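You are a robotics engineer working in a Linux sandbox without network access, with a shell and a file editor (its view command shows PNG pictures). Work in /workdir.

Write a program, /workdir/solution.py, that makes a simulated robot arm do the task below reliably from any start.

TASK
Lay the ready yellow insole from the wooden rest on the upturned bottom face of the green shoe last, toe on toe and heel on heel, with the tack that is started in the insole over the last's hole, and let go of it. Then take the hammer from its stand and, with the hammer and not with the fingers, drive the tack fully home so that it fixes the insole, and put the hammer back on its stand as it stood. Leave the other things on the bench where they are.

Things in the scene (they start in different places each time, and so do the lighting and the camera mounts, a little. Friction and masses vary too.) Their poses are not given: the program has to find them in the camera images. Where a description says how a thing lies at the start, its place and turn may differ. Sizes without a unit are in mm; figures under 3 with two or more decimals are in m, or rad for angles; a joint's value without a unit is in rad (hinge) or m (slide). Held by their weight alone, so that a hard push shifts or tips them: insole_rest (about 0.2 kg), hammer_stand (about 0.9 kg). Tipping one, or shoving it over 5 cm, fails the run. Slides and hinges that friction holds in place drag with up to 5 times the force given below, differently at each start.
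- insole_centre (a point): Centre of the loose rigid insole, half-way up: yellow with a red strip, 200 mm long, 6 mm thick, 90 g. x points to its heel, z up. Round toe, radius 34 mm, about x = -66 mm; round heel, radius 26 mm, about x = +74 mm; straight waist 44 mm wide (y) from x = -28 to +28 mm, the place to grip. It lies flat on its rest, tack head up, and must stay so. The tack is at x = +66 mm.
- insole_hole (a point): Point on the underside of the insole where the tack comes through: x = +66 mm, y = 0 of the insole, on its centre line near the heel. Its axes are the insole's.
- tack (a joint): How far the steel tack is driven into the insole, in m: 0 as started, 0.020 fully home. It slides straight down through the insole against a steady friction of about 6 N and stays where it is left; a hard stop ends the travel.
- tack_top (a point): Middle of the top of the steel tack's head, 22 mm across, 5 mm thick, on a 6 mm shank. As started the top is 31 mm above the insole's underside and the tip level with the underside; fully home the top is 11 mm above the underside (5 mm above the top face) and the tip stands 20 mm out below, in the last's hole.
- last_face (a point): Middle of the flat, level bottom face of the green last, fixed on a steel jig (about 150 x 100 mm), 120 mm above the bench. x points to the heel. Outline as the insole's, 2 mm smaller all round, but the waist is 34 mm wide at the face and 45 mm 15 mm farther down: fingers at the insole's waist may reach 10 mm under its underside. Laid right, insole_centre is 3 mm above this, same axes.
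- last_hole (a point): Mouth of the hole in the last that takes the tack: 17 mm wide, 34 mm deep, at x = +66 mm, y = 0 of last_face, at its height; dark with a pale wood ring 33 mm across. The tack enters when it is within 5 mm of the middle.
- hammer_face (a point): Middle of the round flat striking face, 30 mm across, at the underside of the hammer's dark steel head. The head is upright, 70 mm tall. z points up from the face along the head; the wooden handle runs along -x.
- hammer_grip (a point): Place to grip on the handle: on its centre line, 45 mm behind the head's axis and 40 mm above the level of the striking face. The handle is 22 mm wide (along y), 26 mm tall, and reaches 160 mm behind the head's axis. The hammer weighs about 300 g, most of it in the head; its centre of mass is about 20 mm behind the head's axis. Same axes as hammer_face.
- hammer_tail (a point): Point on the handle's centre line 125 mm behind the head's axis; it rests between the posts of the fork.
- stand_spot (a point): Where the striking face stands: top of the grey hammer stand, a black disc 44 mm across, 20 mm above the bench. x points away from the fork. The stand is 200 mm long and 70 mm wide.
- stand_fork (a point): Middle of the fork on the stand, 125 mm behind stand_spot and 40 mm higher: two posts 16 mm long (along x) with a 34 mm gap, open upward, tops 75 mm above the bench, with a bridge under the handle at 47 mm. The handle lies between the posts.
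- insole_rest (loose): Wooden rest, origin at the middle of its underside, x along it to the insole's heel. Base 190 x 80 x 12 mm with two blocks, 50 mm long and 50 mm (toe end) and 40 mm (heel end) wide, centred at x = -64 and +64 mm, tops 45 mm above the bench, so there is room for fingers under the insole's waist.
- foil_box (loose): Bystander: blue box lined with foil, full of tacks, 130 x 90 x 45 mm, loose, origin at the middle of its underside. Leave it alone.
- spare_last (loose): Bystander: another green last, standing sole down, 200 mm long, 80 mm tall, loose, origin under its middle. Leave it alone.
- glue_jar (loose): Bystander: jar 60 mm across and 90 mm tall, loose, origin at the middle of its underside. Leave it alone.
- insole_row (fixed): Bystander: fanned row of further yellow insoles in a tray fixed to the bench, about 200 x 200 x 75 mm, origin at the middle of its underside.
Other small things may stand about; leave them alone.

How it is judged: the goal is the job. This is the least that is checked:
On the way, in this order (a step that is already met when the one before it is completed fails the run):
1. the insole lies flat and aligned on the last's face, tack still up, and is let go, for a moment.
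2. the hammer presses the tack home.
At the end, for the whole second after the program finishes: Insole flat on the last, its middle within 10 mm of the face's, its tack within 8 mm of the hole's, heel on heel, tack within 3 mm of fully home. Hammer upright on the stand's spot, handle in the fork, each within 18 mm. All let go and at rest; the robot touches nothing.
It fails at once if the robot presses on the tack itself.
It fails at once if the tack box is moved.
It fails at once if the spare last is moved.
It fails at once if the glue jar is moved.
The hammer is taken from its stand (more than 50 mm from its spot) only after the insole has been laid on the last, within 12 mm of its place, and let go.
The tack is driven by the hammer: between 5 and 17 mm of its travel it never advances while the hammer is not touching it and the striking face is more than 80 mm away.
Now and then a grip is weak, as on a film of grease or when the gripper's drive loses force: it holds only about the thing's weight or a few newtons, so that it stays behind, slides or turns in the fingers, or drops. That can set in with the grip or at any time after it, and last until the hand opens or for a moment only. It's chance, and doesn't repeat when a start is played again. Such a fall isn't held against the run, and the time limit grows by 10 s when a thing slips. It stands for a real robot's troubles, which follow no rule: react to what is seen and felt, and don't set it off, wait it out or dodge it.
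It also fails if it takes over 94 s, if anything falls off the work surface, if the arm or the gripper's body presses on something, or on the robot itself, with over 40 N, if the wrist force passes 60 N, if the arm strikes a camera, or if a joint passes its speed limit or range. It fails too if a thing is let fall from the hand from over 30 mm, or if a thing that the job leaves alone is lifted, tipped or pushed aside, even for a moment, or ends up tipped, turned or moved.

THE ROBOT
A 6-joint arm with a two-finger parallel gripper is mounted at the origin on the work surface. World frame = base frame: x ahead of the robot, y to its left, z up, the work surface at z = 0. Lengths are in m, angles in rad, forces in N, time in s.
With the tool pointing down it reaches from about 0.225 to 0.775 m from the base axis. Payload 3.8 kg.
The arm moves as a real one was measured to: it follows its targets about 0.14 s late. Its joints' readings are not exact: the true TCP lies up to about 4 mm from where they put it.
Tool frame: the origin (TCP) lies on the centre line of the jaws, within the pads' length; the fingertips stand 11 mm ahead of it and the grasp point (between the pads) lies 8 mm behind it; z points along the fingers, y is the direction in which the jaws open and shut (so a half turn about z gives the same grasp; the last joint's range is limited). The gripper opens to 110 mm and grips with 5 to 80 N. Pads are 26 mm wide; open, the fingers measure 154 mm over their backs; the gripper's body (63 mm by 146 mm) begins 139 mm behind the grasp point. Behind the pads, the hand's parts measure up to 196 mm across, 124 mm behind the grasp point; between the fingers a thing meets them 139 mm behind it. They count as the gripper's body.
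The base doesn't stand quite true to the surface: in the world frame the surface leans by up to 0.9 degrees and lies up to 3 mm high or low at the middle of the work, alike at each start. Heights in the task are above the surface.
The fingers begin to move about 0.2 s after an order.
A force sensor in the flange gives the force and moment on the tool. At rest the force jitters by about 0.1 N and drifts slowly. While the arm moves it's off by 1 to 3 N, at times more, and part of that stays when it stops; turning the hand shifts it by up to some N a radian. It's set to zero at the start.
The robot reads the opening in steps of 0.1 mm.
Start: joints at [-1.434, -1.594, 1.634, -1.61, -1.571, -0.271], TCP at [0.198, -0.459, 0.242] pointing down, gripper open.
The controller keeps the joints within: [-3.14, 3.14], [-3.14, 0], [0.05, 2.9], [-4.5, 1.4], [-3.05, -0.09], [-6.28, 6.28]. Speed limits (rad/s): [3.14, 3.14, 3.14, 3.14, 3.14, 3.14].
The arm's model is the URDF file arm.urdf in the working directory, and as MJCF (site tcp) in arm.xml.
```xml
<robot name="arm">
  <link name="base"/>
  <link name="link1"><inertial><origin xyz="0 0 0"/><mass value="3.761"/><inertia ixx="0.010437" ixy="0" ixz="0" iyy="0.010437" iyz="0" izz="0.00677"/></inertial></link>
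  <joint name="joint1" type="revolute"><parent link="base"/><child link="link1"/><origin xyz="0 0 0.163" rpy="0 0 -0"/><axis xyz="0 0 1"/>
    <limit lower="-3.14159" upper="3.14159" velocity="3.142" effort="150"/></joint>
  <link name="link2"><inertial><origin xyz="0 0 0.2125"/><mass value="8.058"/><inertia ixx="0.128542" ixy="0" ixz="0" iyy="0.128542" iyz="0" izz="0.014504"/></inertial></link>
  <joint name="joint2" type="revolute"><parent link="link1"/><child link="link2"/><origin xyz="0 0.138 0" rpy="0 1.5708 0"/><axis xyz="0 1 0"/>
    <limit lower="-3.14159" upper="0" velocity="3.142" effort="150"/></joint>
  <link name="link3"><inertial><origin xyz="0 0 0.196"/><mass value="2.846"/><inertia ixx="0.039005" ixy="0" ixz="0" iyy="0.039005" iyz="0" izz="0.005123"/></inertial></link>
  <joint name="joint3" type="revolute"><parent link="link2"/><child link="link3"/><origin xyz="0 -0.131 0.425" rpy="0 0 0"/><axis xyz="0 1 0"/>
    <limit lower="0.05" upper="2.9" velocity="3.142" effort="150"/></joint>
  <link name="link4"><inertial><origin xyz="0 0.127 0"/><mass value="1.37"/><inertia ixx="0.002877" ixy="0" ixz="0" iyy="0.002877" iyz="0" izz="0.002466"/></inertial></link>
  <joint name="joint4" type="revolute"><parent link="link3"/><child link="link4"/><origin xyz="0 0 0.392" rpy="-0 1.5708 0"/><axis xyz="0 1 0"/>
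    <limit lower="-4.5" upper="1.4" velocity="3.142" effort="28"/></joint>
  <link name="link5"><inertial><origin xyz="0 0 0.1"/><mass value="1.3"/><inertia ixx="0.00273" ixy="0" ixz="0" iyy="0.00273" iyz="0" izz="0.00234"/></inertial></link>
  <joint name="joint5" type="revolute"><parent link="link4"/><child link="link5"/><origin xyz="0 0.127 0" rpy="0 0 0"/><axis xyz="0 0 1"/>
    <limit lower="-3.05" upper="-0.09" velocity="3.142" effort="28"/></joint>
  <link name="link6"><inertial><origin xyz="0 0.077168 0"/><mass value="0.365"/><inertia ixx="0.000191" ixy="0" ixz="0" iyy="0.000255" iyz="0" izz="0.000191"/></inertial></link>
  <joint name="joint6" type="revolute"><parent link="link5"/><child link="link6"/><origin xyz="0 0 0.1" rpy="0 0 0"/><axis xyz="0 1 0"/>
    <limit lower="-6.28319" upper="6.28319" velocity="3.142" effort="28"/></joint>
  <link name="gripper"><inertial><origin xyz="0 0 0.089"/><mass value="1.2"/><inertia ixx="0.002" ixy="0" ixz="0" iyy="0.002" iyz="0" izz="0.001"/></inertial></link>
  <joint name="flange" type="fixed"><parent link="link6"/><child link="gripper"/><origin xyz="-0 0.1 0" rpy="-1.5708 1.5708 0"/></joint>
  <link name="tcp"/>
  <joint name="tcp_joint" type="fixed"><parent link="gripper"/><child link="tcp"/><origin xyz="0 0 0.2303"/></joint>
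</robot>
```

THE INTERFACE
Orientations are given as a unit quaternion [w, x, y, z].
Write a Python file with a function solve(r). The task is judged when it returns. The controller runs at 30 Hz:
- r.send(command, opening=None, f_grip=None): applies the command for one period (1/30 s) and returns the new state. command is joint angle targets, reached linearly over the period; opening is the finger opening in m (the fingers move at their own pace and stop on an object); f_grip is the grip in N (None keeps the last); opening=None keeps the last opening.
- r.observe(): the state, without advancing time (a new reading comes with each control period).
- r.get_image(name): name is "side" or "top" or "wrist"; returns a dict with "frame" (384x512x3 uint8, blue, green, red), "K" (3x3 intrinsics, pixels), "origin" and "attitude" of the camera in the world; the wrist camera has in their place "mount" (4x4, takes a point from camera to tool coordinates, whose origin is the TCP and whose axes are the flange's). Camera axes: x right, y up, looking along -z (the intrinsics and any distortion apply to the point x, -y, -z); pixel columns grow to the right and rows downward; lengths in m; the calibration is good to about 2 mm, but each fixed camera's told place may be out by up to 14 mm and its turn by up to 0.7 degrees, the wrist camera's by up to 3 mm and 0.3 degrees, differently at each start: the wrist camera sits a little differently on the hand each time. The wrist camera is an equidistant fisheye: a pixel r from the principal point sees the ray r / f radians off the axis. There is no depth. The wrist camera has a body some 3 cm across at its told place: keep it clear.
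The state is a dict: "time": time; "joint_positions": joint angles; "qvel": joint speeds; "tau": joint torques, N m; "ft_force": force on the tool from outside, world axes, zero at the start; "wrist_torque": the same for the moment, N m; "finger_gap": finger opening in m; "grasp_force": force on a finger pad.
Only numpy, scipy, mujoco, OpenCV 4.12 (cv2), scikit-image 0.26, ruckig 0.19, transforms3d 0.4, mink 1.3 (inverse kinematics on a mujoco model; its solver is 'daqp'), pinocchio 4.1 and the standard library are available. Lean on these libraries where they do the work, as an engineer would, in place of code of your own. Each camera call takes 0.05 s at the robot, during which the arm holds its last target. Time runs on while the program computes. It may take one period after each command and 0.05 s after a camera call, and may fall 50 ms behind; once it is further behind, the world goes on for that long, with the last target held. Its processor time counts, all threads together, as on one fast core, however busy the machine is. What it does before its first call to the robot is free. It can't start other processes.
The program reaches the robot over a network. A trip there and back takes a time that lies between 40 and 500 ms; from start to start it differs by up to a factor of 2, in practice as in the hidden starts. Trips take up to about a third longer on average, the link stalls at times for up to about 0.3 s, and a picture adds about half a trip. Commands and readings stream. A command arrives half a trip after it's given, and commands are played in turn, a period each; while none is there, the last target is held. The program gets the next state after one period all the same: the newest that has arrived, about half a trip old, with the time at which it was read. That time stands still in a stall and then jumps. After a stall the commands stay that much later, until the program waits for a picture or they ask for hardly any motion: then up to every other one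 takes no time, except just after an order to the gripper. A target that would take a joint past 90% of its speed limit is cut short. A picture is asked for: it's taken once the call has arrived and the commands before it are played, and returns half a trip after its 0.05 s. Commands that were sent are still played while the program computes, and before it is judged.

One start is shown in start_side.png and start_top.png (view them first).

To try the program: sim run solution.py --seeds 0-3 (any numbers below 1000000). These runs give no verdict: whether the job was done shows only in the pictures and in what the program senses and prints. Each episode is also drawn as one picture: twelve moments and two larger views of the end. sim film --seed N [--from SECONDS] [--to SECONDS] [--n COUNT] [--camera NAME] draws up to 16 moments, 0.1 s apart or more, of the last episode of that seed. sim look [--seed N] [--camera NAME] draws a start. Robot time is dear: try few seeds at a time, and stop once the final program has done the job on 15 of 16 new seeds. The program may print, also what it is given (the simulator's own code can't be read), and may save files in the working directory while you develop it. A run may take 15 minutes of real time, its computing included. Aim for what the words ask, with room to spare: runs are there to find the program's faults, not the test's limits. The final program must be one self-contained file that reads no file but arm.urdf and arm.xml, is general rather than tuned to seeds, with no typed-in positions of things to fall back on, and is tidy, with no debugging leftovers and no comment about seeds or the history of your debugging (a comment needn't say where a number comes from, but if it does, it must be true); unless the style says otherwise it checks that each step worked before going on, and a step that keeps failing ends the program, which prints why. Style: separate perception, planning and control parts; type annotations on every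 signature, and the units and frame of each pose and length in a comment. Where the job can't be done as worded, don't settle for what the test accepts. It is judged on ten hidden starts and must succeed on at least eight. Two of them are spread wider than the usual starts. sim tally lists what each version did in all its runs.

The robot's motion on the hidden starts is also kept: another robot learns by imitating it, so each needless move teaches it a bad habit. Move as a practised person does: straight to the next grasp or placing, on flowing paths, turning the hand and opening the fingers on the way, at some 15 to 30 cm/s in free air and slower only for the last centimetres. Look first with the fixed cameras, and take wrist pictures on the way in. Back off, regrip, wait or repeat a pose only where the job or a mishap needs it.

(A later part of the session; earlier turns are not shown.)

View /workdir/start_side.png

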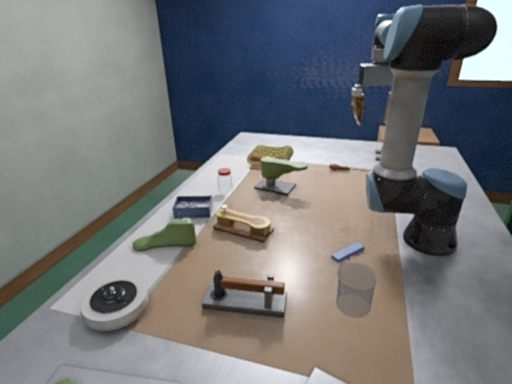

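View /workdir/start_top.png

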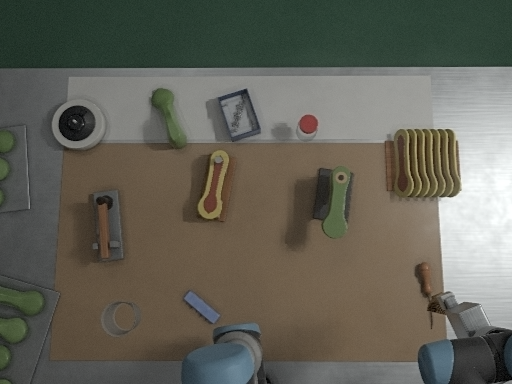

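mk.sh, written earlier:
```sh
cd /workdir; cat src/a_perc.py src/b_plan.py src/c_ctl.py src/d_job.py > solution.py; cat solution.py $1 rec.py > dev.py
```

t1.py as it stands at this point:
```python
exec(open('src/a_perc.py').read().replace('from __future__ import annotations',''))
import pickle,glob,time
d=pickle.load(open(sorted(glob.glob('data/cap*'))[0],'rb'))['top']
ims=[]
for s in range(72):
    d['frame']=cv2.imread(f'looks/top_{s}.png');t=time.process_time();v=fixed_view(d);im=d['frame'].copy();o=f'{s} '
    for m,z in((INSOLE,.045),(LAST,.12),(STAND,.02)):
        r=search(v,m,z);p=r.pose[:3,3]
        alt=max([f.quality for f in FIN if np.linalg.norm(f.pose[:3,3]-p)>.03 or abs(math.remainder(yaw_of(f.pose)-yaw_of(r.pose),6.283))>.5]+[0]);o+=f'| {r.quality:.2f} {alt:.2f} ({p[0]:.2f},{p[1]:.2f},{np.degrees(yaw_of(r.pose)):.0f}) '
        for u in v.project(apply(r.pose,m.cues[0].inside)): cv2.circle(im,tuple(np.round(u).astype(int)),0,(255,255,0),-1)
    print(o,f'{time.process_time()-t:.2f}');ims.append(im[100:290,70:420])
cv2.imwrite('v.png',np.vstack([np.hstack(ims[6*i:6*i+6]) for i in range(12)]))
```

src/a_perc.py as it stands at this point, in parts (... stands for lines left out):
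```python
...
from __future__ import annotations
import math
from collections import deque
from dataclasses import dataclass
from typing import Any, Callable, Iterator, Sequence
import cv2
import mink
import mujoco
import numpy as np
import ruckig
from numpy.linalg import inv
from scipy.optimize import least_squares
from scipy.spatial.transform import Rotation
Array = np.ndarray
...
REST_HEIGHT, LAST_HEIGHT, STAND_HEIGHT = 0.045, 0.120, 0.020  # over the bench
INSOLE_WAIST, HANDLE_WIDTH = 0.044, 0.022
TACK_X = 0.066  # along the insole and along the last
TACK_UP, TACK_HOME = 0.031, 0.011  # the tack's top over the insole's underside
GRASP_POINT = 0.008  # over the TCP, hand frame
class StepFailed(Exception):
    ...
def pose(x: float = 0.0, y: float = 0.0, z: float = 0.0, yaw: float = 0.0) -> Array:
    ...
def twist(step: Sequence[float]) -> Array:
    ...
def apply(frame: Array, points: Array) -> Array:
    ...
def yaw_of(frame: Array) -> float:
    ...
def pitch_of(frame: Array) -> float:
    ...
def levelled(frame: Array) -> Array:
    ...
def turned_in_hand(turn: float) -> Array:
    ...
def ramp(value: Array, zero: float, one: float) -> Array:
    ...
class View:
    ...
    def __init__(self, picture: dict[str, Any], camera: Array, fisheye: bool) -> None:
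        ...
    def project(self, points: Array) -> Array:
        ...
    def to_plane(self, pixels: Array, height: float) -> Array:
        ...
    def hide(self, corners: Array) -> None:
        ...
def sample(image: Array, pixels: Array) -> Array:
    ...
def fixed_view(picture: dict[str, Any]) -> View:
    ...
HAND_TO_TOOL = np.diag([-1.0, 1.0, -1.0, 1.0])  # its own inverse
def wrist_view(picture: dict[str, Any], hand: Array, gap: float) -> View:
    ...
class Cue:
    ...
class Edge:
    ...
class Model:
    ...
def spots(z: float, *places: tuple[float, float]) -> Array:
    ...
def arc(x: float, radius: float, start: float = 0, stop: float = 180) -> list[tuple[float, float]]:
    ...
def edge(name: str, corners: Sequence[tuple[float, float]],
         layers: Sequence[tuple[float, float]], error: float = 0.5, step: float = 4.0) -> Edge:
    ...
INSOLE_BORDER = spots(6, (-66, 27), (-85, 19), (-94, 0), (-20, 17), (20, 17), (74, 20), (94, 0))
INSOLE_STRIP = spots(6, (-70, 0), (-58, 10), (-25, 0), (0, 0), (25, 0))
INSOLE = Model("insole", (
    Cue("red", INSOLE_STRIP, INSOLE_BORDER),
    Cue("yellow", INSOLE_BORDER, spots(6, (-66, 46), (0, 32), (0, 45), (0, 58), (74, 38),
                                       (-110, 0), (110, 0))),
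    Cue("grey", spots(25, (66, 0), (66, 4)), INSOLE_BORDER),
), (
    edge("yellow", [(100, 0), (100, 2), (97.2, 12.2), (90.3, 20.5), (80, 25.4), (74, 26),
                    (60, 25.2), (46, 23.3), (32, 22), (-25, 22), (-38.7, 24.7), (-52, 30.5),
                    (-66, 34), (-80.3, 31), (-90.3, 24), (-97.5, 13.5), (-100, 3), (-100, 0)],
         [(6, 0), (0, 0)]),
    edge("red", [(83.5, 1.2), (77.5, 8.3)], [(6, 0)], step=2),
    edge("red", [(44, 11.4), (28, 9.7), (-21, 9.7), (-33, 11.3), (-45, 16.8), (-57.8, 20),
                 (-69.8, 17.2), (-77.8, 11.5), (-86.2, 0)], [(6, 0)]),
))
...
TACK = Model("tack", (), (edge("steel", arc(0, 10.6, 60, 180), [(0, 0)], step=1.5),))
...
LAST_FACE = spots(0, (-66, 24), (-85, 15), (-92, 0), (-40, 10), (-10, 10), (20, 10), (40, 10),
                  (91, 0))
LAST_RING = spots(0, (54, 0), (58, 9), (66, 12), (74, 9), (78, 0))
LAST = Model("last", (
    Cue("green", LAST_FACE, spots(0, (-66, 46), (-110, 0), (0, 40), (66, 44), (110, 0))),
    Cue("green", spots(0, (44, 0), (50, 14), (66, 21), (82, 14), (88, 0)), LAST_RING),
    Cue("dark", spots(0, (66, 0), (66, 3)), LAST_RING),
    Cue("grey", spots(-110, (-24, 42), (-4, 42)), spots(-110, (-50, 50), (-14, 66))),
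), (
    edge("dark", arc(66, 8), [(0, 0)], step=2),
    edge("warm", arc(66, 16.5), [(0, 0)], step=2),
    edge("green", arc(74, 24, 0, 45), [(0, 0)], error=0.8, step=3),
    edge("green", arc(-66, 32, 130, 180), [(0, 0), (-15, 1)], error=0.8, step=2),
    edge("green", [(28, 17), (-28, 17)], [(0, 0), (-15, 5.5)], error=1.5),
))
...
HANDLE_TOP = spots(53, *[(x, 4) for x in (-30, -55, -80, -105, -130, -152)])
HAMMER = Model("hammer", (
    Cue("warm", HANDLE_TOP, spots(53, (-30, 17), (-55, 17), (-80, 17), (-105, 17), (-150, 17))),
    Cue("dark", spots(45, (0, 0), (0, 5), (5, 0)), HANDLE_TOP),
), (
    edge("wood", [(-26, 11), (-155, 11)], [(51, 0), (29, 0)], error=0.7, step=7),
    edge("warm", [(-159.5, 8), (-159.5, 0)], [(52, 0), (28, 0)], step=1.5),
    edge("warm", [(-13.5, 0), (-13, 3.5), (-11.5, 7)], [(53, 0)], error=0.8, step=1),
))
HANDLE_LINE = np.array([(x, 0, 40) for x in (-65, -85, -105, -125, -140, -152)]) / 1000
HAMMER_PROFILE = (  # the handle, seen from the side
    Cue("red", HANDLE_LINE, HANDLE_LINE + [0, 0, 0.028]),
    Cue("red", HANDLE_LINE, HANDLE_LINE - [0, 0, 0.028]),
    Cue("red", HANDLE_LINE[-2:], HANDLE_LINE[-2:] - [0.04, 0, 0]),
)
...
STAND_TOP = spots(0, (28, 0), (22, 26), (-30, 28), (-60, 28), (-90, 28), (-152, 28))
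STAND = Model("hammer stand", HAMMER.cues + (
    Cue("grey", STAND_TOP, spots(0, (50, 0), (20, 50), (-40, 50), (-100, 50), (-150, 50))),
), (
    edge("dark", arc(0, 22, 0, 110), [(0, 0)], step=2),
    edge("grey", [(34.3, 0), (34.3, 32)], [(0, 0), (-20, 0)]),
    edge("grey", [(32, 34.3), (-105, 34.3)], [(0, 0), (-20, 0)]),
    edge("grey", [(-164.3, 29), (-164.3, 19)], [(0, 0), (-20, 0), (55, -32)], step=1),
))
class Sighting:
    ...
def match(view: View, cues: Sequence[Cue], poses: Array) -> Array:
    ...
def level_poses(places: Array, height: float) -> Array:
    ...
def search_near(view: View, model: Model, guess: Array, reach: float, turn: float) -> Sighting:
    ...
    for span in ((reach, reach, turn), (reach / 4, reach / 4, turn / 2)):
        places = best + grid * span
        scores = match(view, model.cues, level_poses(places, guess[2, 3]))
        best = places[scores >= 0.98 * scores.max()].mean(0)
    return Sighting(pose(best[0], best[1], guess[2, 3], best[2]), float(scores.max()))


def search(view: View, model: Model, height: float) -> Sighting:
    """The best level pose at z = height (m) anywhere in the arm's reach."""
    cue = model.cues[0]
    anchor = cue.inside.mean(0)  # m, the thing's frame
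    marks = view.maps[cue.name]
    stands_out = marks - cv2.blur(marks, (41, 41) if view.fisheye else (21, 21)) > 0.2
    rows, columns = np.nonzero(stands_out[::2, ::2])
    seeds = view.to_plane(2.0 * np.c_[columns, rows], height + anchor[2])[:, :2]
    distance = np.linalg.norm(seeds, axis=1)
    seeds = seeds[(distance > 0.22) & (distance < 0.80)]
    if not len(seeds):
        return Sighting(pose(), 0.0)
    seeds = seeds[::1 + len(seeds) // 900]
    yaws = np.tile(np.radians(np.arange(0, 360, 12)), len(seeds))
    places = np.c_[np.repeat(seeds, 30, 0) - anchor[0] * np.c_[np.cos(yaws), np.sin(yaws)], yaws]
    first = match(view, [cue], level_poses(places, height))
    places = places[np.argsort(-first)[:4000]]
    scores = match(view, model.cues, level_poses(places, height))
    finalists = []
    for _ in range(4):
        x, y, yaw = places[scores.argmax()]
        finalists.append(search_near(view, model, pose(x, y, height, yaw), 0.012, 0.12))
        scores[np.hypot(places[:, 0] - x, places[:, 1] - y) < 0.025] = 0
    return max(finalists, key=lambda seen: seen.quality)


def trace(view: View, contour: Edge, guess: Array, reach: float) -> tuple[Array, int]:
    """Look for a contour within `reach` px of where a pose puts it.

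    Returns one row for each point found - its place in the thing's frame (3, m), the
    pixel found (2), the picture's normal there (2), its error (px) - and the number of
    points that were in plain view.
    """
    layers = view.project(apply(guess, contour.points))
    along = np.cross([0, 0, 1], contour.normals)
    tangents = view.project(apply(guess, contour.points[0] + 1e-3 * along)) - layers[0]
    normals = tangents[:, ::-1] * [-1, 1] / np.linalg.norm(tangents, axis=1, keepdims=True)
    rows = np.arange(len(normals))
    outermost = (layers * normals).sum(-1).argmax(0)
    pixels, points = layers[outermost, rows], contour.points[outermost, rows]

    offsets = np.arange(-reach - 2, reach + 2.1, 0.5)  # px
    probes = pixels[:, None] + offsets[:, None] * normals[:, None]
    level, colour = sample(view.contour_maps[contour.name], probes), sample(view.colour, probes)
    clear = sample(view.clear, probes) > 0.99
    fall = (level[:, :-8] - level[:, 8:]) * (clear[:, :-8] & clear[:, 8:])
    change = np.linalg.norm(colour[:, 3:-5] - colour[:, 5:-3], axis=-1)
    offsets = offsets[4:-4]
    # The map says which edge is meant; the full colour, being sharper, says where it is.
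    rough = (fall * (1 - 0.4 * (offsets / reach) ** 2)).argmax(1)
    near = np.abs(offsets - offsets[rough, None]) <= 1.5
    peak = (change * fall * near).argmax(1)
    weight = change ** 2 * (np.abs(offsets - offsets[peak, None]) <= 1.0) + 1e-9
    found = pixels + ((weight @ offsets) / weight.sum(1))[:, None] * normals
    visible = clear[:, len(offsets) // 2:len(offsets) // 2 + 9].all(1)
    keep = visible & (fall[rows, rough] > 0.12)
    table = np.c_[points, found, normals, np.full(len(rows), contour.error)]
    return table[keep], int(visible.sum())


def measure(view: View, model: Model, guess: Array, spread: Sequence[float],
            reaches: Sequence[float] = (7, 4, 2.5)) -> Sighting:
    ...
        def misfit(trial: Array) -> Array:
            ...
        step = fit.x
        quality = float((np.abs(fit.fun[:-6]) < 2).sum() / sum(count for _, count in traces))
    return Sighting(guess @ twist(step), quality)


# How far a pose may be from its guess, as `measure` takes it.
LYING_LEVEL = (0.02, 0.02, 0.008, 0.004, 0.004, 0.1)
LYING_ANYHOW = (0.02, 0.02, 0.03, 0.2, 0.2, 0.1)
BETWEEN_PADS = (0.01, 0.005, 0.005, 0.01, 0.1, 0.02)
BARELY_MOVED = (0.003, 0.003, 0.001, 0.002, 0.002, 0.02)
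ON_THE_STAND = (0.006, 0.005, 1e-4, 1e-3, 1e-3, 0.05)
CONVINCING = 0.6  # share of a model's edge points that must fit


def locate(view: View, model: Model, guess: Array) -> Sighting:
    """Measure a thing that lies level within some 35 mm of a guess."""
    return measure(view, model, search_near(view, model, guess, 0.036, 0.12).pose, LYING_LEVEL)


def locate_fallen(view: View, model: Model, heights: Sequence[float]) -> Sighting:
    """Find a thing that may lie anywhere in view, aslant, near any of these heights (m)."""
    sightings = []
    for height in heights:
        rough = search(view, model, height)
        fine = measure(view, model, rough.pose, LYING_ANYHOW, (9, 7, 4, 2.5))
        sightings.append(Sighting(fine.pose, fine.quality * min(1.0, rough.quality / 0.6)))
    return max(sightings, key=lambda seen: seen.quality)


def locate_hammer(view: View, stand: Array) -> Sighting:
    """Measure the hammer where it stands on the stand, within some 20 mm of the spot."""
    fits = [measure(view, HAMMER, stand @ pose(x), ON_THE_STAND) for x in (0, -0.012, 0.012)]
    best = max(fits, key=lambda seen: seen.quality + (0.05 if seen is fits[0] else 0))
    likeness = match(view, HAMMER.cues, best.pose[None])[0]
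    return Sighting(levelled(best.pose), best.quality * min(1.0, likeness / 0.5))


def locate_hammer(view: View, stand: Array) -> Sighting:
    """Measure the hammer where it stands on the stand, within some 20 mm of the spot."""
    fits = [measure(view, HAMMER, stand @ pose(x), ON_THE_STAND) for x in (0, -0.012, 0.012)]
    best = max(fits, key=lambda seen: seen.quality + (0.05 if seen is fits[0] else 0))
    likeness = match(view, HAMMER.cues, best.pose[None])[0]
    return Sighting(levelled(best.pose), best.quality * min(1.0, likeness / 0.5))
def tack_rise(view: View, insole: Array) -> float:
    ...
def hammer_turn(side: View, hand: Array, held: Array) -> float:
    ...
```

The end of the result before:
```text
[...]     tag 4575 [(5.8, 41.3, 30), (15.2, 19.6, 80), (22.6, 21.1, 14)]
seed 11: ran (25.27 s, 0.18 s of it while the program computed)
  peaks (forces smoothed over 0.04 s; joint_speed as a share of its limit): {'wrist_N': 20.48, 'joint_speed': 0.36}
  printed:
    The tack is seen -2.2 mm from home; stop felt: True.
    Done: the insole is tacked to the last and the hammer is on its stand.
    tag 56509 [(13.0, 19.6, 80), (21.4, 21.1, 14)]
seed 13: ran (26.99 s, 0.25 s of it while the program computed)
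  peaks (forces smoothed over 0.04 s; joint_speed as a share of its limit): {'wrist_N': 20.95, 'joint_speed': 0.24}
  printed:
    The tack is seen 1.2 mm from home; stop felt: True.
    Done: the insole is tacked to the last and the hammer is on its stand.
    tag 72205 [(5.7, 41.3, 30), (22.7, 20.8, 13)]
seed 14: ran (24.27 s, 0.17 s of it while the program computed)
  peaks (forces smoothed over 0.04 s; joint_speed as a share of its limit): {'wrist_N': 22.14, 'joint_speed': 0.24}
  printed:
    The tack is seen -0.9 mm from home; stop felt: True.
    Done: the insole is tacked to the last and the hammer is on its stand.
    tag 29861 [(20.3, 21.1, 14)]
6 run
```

```bash
cd /workdir; cat > hook.py <<'E'

_PLAN={4575:(30,0.16),56509:(30,0.008),72205:(80,0.04),29861:(80,0.19),84628:(30,0.27),47849:(80,0.14)}
_K=Kinematics();_H={}
def HOOK(s,opening,f):
    tag=int(abs(s.imgs[0][1]['origin'][0])*1e7)%100000
    if tag not in _PLAN or not s.log: return opening,f
    force,dist=_PLAN[tag]
    if 'n' not in _H and opening==0 and f==force and s.log[-1][3]['grasp_force']>10:
        p=_K.hand(s.log[-1][0])[:3,3];_H.setdefault('p',p)
        if np.linalg.norm(p-_H['p'])>dist: _H['n']=0;print('INJECT',s.log[-1][3]['time'])
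    if 'n' in _H and _H['n']<8:
        _H['n']+=1;return (.046 if force==30 else .024),f
    return opening,f
E
sh mk.sh hook.py; sim run dev.py --seeds 10,11,13,14,9
```

```text
seed 10: ran (33.93 s, 0.82 s of it while the program computed)
  peaks (forces smoothed over 0.04 s; joint_speed as a share of its limit): {'wrist_N': 20.33, 'joint_speed': 0.26}
  printed:
    INJECT 6.7167
    The insole slipped: it left the fingers.
    The tack is seen -0.3 mm from home; stop felt: True.
    Done: the insole is tacked to the last and the hammer is on its stand.
    tag 104575 [(7.1, 41.9, 12), (7.1, 43.5, 1), (22.4, 19.6, 80), (30.1, 20.8, 13)]
seed 11: ran (31.62 s, 0.32 s of it while the program computed)
  peaks (forces smoothed over 0.04 s; joint_speed as a share of its limit): {'wrist_N': 19.86, 'joint_speed': 0.36}
  printed:
    INJECT 4.9917
    The insole slipped: it left the fingers.
    The tack is seen -2.0 mm from home; stop felt: True.
    Done: the insole is tacked to the last and the hammer is on its stand.
    tag 156509 [(5.3, 41.9, 12), (5.4, 44.8, 0), (10.9, 41.3, 30), (27.6, 21.1, 14)]
seed 13: ran (35.64 s, 0.38 s of it while the program computed)
  peaks (forces smoothed over 0.04 s; joint_speed as a share of its limit): {'wrist_N': 20.0, 'joint_speed': 0.24}
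  printed:
    The hammer slipped: it left the fingers.
    INJECT 19.5
    The hammer slipped: it left the fingers.
    The tack is seen 1.0 mm from home; stop felt: True.
    Done: the insole is tacked to the last and the hammer is on its stand.
    tag 172205 [(15.1, 19.6, 80), (15.3, 18.8, 60), (15.3, 20.6, 19), (15.3, 21.2, 11), (15.7, 17.1, 2), (15.8, 8.6, 0), (19.1, 18.2, 80), (19.8, 20.6, 17), (19.9, 22.3, 0), (24.1, 18.2, 80), (31.8, 21.0, 13)]
seed 14: ran (46.79 s, 0.94 s of it while the program computed)
  peaks (forces smoothed over 0.04 s; joint_speed as a share of its limit): {'wrist_N': 6.43, 'joint_speed': 0.41}
  printed:
    The insole slipped: it left the fingers.
    INJECT 19.6583
    The hammer slipped: it left the fingers.
    The hammer slipped: the fingers closed to 0 mm with 0 N.
    Stopped: the hammer fell and is not lying as it can be picked up.
    tag 129861 [(4.6, 40.1, 17), (4.6, 40.8, 12), (4.6, 42.7, 4), (4.8, 41.9, 3), (4.8, 39.7, 1), (10.5, 40.9, 13), (10.6, 38.8, 30), (18.5, 18.2, 80), (19.9, 19.0, 47), (20.0, 22.1, 1)]
seed 9: stopped at 14.87 s: the force at the wrist passed 60 N (14.87 s, 0.88 s of it while the program computed)
  peaks (forces smoothed over 0.04 s; joint_speed as a share of its limit): {'wrist_N': 70.98, 'joint_speed': 0.42}
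  printed:
    INJECT 7.0833
    The insole slipped: it left the fingers.
    tag 284628 [(5.6, 41.3, 30), (7.4, 44.0, 0)]
seed 9 drawn, picture: /workdir/pics/film_27_9.png
seed 10 drawn, picture: /workdir/pics/film_27_10.png
seed 11 drawn, picture: /workdir/pics/film_27_11.png
seed 13 drawn, picture: /workdir/pics/film_27_13.png
seed 14 drawn, picture: /workdir/pics/film_27_14.png
5 run
```

```bash
cd /workdir; python -c "
exec(open('an.py').read());sheet(284628,'v.png');sheet(129861,'v2.png');plot(284628,6,15,'v3.png');sheet(104575,'v4.png')"
```

View /workdir/v.png

View /workdir/v2.png

View /workdir/v3.png

View /workdir/pics/film_27_9.png

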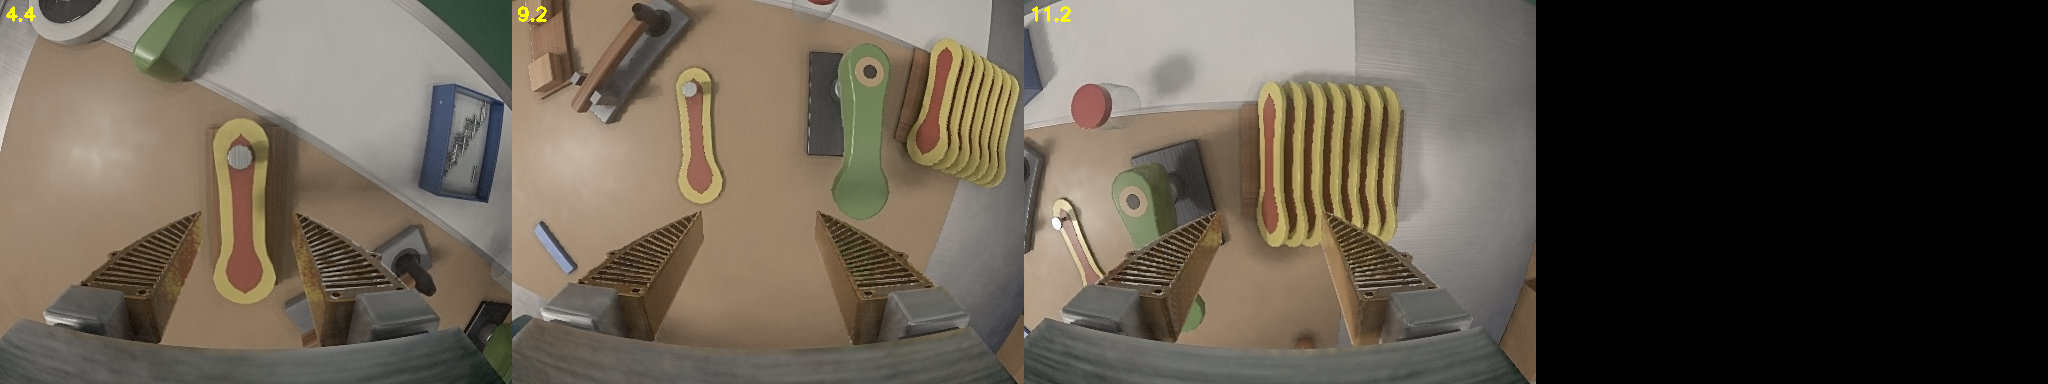

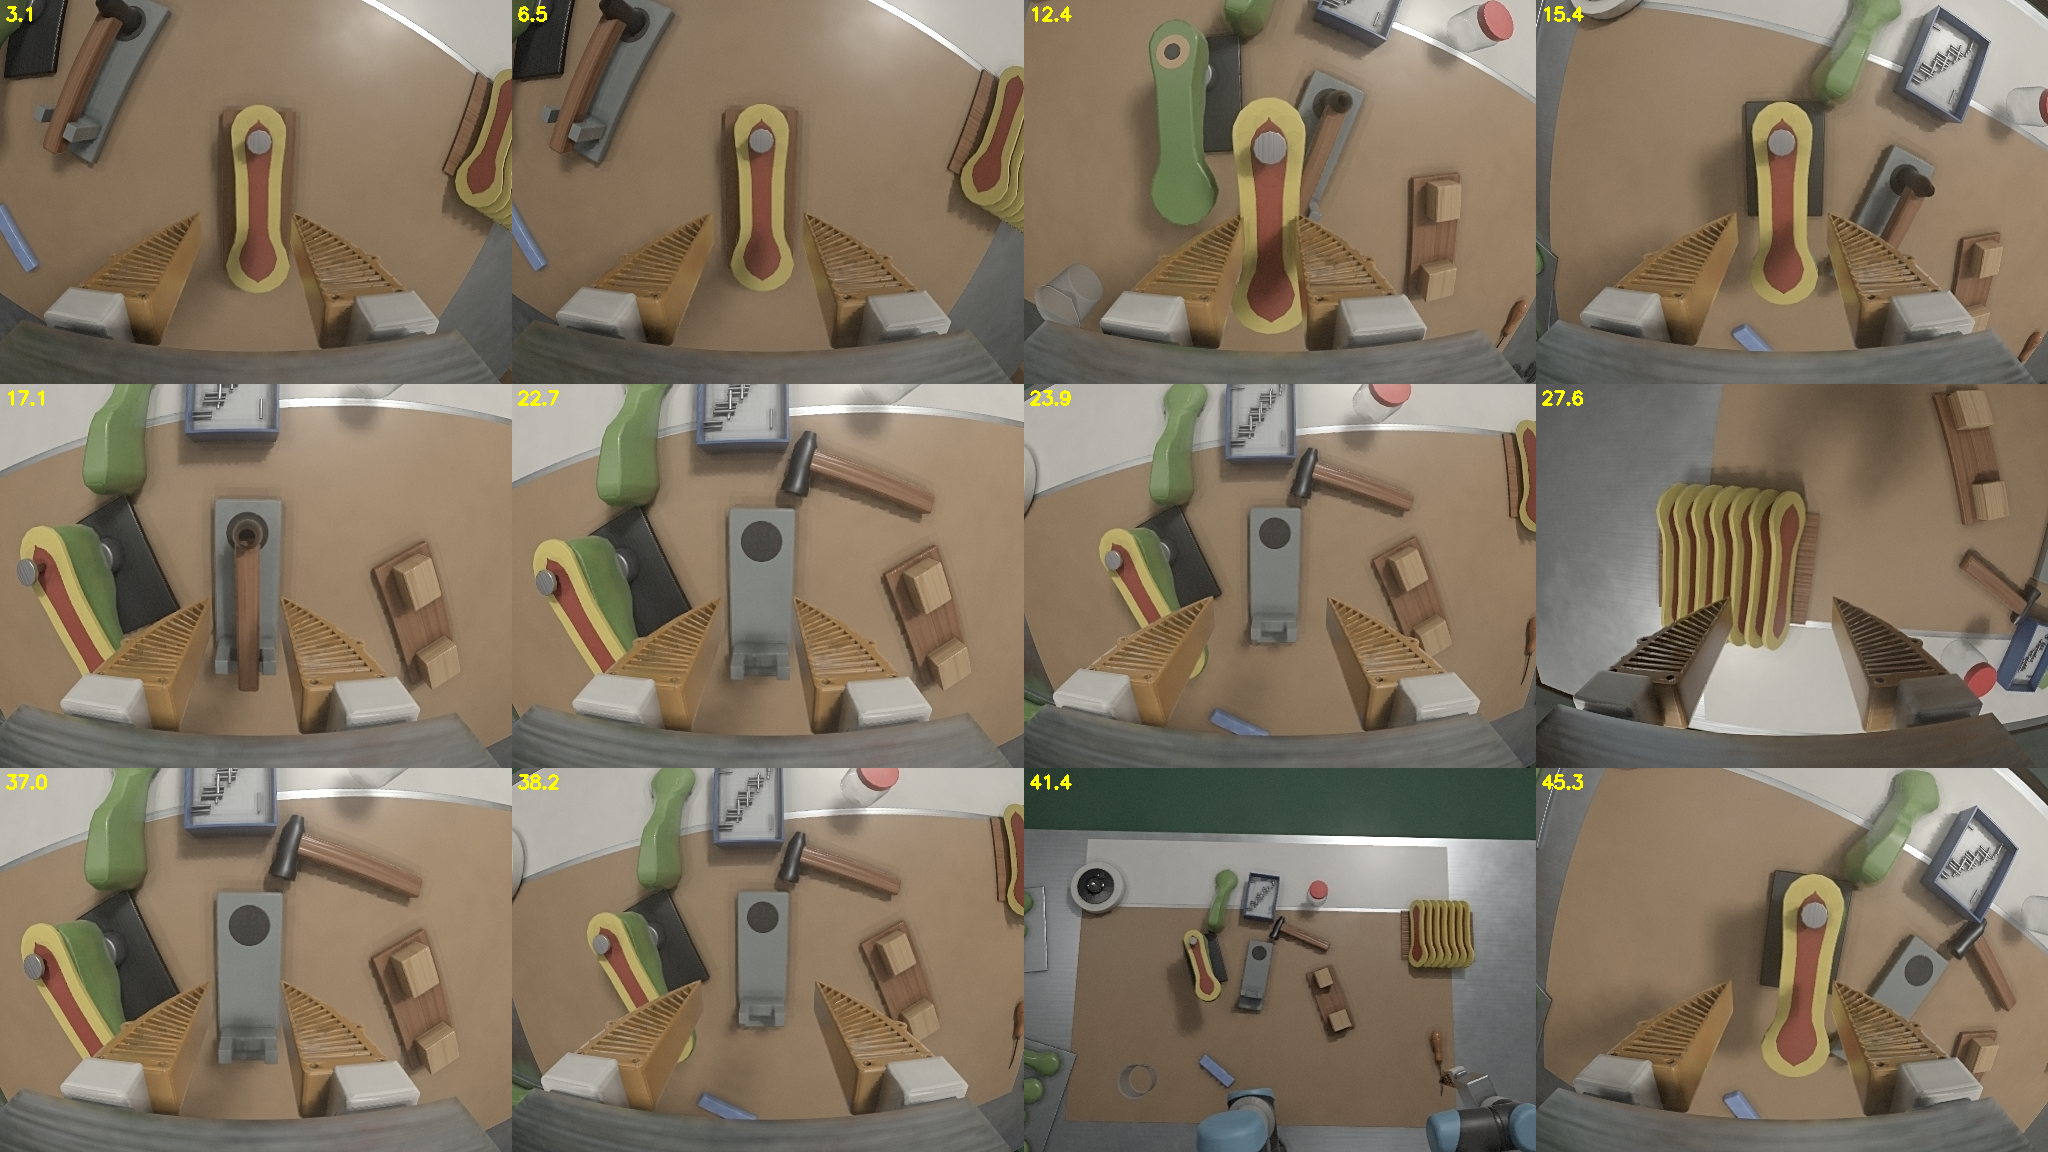

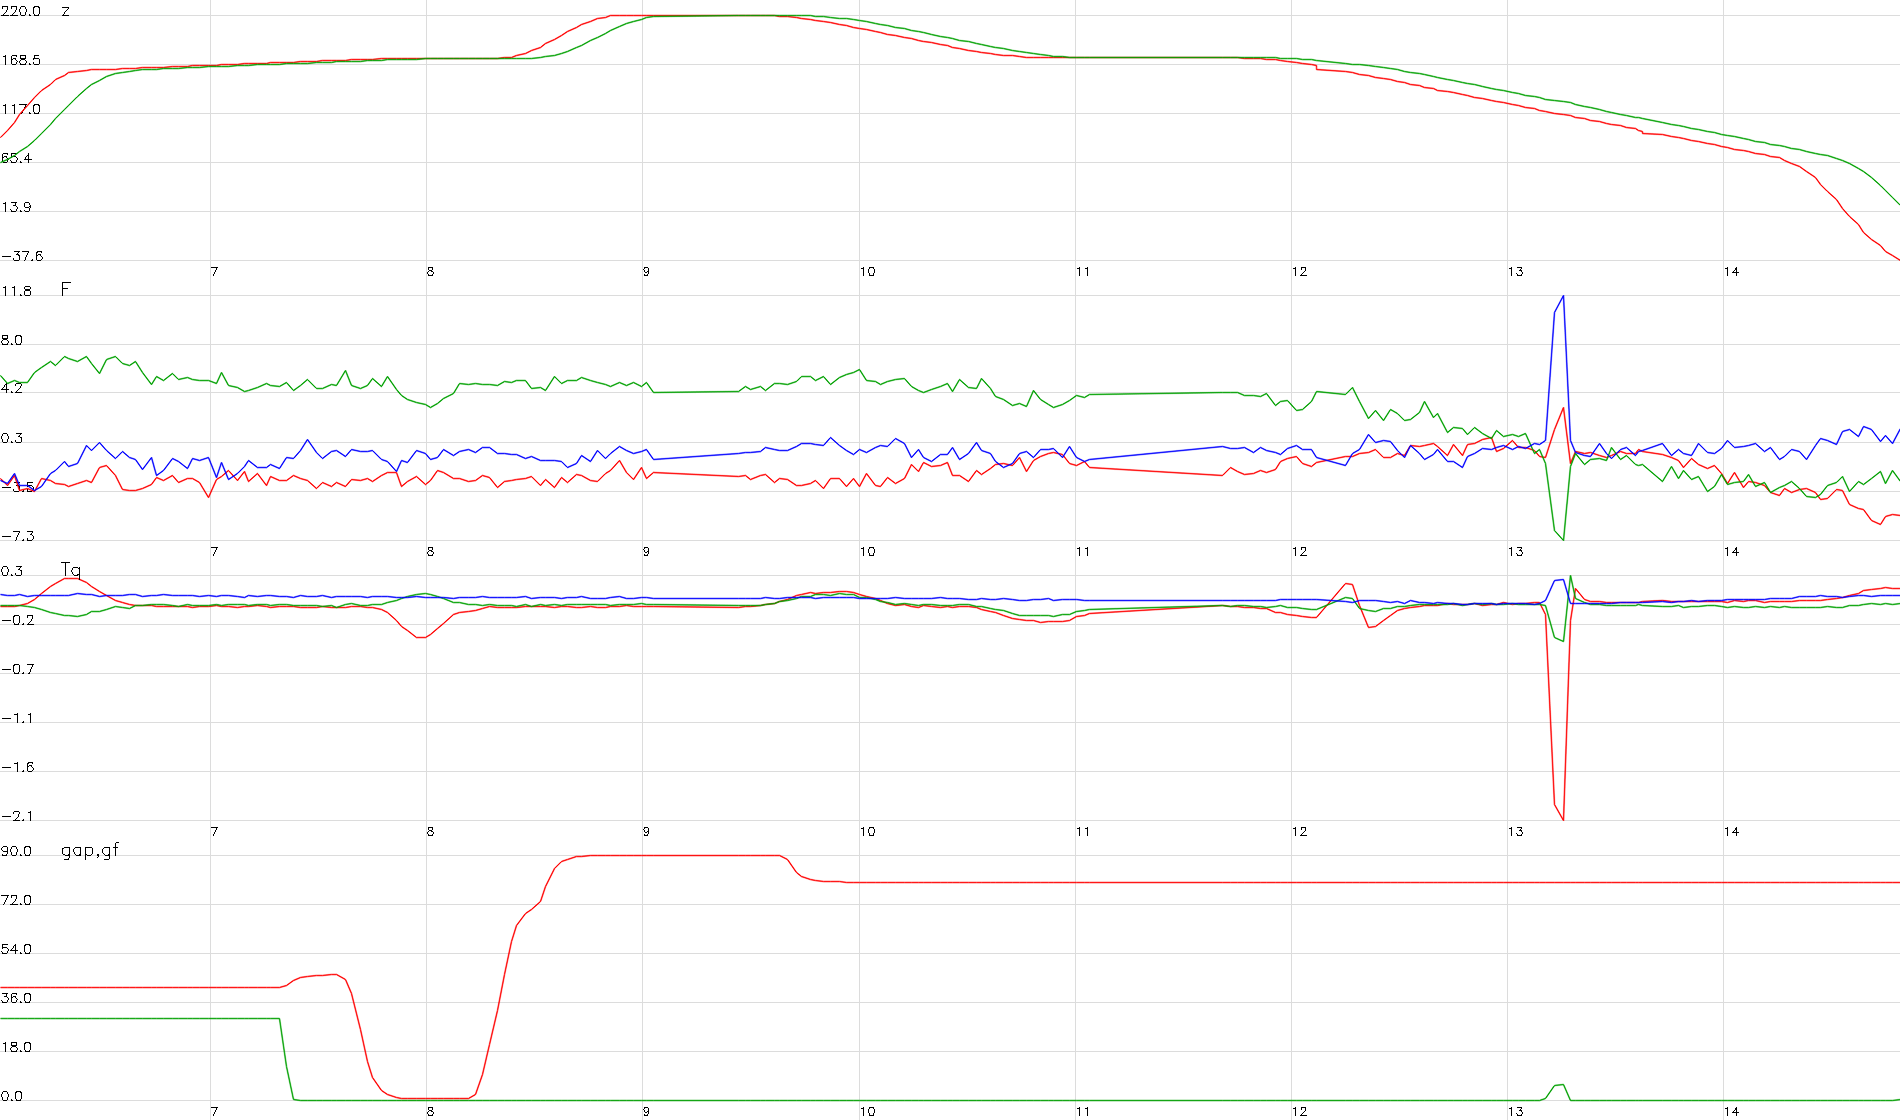

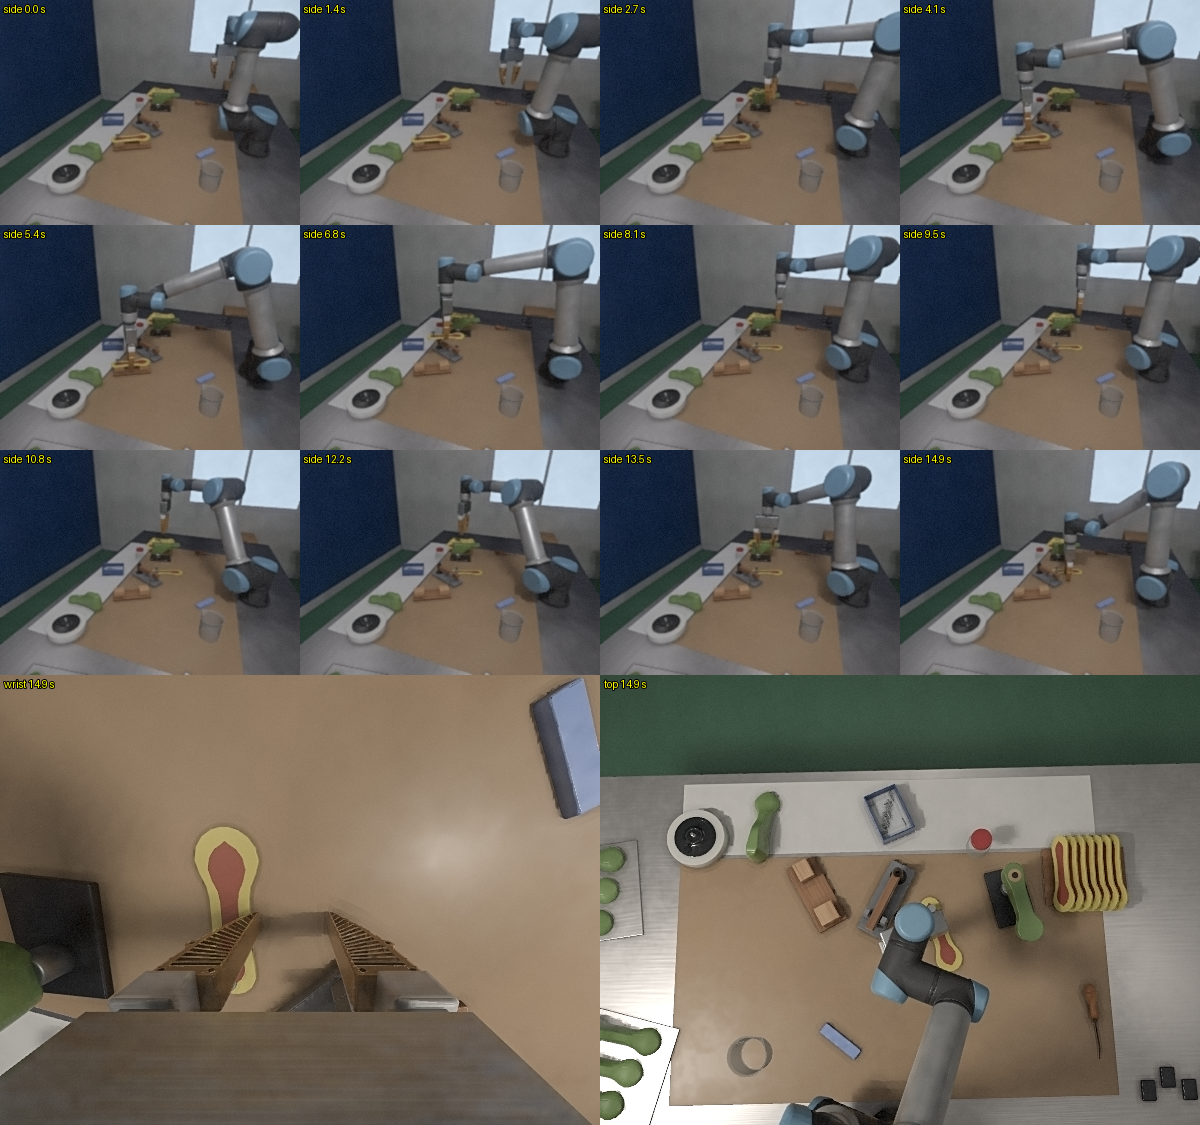

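```bash
cd /workdir; python - <<'E'
p='src/a_perc.py';s=open(p).read()
a=s.index('def search(view');b=s.index('def trace(')
s=s[:a]+'''def search(view: View, model: Model, height: float) -> list[Sighting]:
    """The likeliest level poses at z = height (m) anywhere in the arm's reach, best first."""
    cue = model.cues[0]
    anchor = cue.inside.mean(0)  # m, the thing's frame
    marks = view.maps[cue.name]
    stands_out = marks - cv2.blur(marks, (41, 41) if view.fisheye else (21, 21)) > 0.2
    stride = 4 if view.fisheye else 2  # px
    rows, columns = np.nonzero((stands_out * view.clear)[::stride, ::stride])
    seeds = view.to_plane(float(stride) * np.c_[columns, rows], height + anchor[2])[:, :2]
    distance = np.linalg.norm(seeds, axis=1)
    seeds = seeds[(distance > 0.22) & (distance < 0.80)]
    if not len(seeds):
        return [Sighting(pose(), 0.0)]
    seeds = seeds[::1 + len(seeds) // 900]
    yaws = np.tile(np.radians(np.arange(0, 360, 12)), len(seeds))
    places = np.c_[np.repeat(seeds, 30, 0) - anchor[0] * np.c_[np.cos(yaws), np.sin(yaws)], yaws]
    places = places[np.argsort(-match(view, [cue], level_poses(places, height)))[:4000]]
    scores = match(view, model.cues, level_poses(places, height))
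    finalists = []
    for _ in range(4):
        x, y, yaw = places[scores.argmax()]
        finalists.append(search_near(view, model, pose(x, y, height, yaw), 0.012, 0.12))
        scores[np.hypot(places[:, 0] - x, places[:, 1] - y) < 0.025] = 0
    return sorted(finalists, key=lambda seen: -seen.quality)


'''+s[b:]
a=s.index('def locate_fallen(');b=s.index('def locate_hammer(')
s=s[:a]+'''def locate_fallen_insole(view: View) -> Sighting:
    """Find the insole, tack up, anywhere in view: on the bench, on something or aslant.

    The tack cue tells it from the insoles in the tray.
    """
    best = Sighting(pose(), 0.0)
    for height in (0.0, REST_HEIGHT, 0.085, LAST_HEIGHT):
        for rough in search(view, INSOLE, height)[:2]:
            fine = measure(view, INSOLE, rough.pose, LYING_ANYHOW, (9, 7, 4, 2.5))
            likeness = match(view, INSOLE.cues, fine.pose[None])[0]
            quality = fine.quality * min(1.0, likeness / 0.7)
            if quality > best.quality and -0.015 < fine.pose[2, 3] < LAST_HEIGHT + 0.025:
                best = Sighting(fine.pose, quality)
            if best.quality > 0.93:
                return best
    return best


'''+s[b:]
s=s.replace("LYING_ANYHOW = (0.02, 0.02, 0.03, 0.2, 0.2, 0.1)","LYING_ANYHOW = (0.02, 0.02, 0.025, 0.15, 0.15, 0.1)")
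open(p,'w').write(s)
import re,glob
for f in glob.glob('t*.py'):
    t=open(f).read();t=re.sub(r'(?<!_near)(search\((?:[^()]|\([^()]*\))*\))',r'\1[0]',t);open(f,'w').write(t)
E
cat > t14.py <<'E'
exec(open('an.py').read())
import time
for tag in (284628,104575,129861,35768):
    log,imgs=load(tag)
    for k,i in enumerate([i for i in imgs if i[0]=='wrist'][:9]):
        t=time.process_time();print(tag,k,round(i[3]['time'],1),fmt(locate_fallen_insole(wv(i))),round(time.process_time()-t,2))
E
python t14.py
```

View /workdir/v4.png

```text
284628 0 4.4 q1.00 [613.1 196.1  51.3] yaw 29.5 pitch -0.8 0.19
284628 1 9.2 q0.99 [ 497.5 -116.8    1.5] yaw 16.7 pitch 0.1 0.18
284628 2 11.2 q0.31 [ 690.3 -447.7  127. ] yaw 49.5 pitch 53.2 0.7
104575 0 4.2 q1.00 [441.9 252.8  49.9] yaw 13.7 pitch -0.4 0.17
104575 1 9.2 q0.10 [ 590.9 -364.8   67.5] yaw 75.5 pitch -12.1 0.7
104575 2 11.0 q1.00 [451.7  44.3   1.9] yaw -3.3 pitch 0.5 0.1
104575 3 16.3 q0.03 [ 482.3 -171.5  144.4] yaw -13.8 pitch -28.2 0.7
104575 4 19.4 q1.00 [ 539.7 -279.6  120.8] yaw -15.8 pitch -0.2 0.34
104575 5 21.0 q0.93 [ 539.3 -280.4  119. ] yaw -15.7 pitch 0.1 0.37
104575 6 28.7 q0.79 [ 540.6 -282.1  110.7] yaw -14.2 pitch -7.8 0.65
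104575 7 32.6 q0.24 [ 540.1 -301.6   98.5] yaw -4.3 pitch -13.4 0.83
129861 0 3.1 q1.00 [ 443.9 -191.8   47.6] yaw 22.3 pitch -0.7 0.18
129861 1 6.5 q1.00 [ 444.6 -193.9   47.9] yaw 22.3 pitch -0.8 0.12
129861 2 12.4 q0.01 [489.2  35.7   9.8] yaw -37.4 pitch 49.0 0.52
129861 3 15.4 q0.99 [519.5 167.4 126.9] yaw 16.8 pitch -0.8 0.36
129861 4 17.1 q0.64 [529.  174.7 121.2] yaw -152.6 pitch -12.2 0.43
129861 5 22.7 q0.58 [527.5 183.7 114.6] yaw -152.3 pitch -10.1 0.47
129861 6 23.9 q0.71 [522.9 172.5 124.6] yaw 20.7 pitch 2.7 0.46
129861 7 27.6 q0.93 [ 642.5 -442.4   50.5] yaw 15.6 pitch 18.0 0.26
129861 8 37.0 q0.59 [527.4 184.6 113.8] yaw -152.7 pitch -9.9 0.47
35768 0 4.3 q1.00 [427.4 236.2  52.3] yaw 34.9 pitch -0.9 0.15
35768 1 7.9 q0.05 [498.1 -88.5 144.8] yaw -9.3 pitch -34.4 0.75
35768 2 10.9 q1.00 [ 551.  -189.8  123.7] yaw -12.7 pitch -0.3 0.54
35768 3 12.6 q0.48 [ 552.8 -190.4  123.4] yaw 154.5 pitch -18.9 0.52
35768 4 19.6 q0.63 [ 552.  -192.   115.6] yaw -10.9 pitch -6.9 0.71
35768 5 23.1 q0.39 [ 545.2 -198.3  107.9] yaw 158.1 pitch -17.6 0.79
35768 6 30.0 q0.68 [ 553.8 -192.5  115.7] yaw -10.8 pitch -7.4 0.54
35768 7 33.3 q0.42 [ 552.6 -188.   130.2] yaw 163.6 pitch -6.1 0.55
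35768 8 40.1 q0.60 [ 554.7 -193.   116.7] yaw -11.2 pitch -6.0 0.49
```

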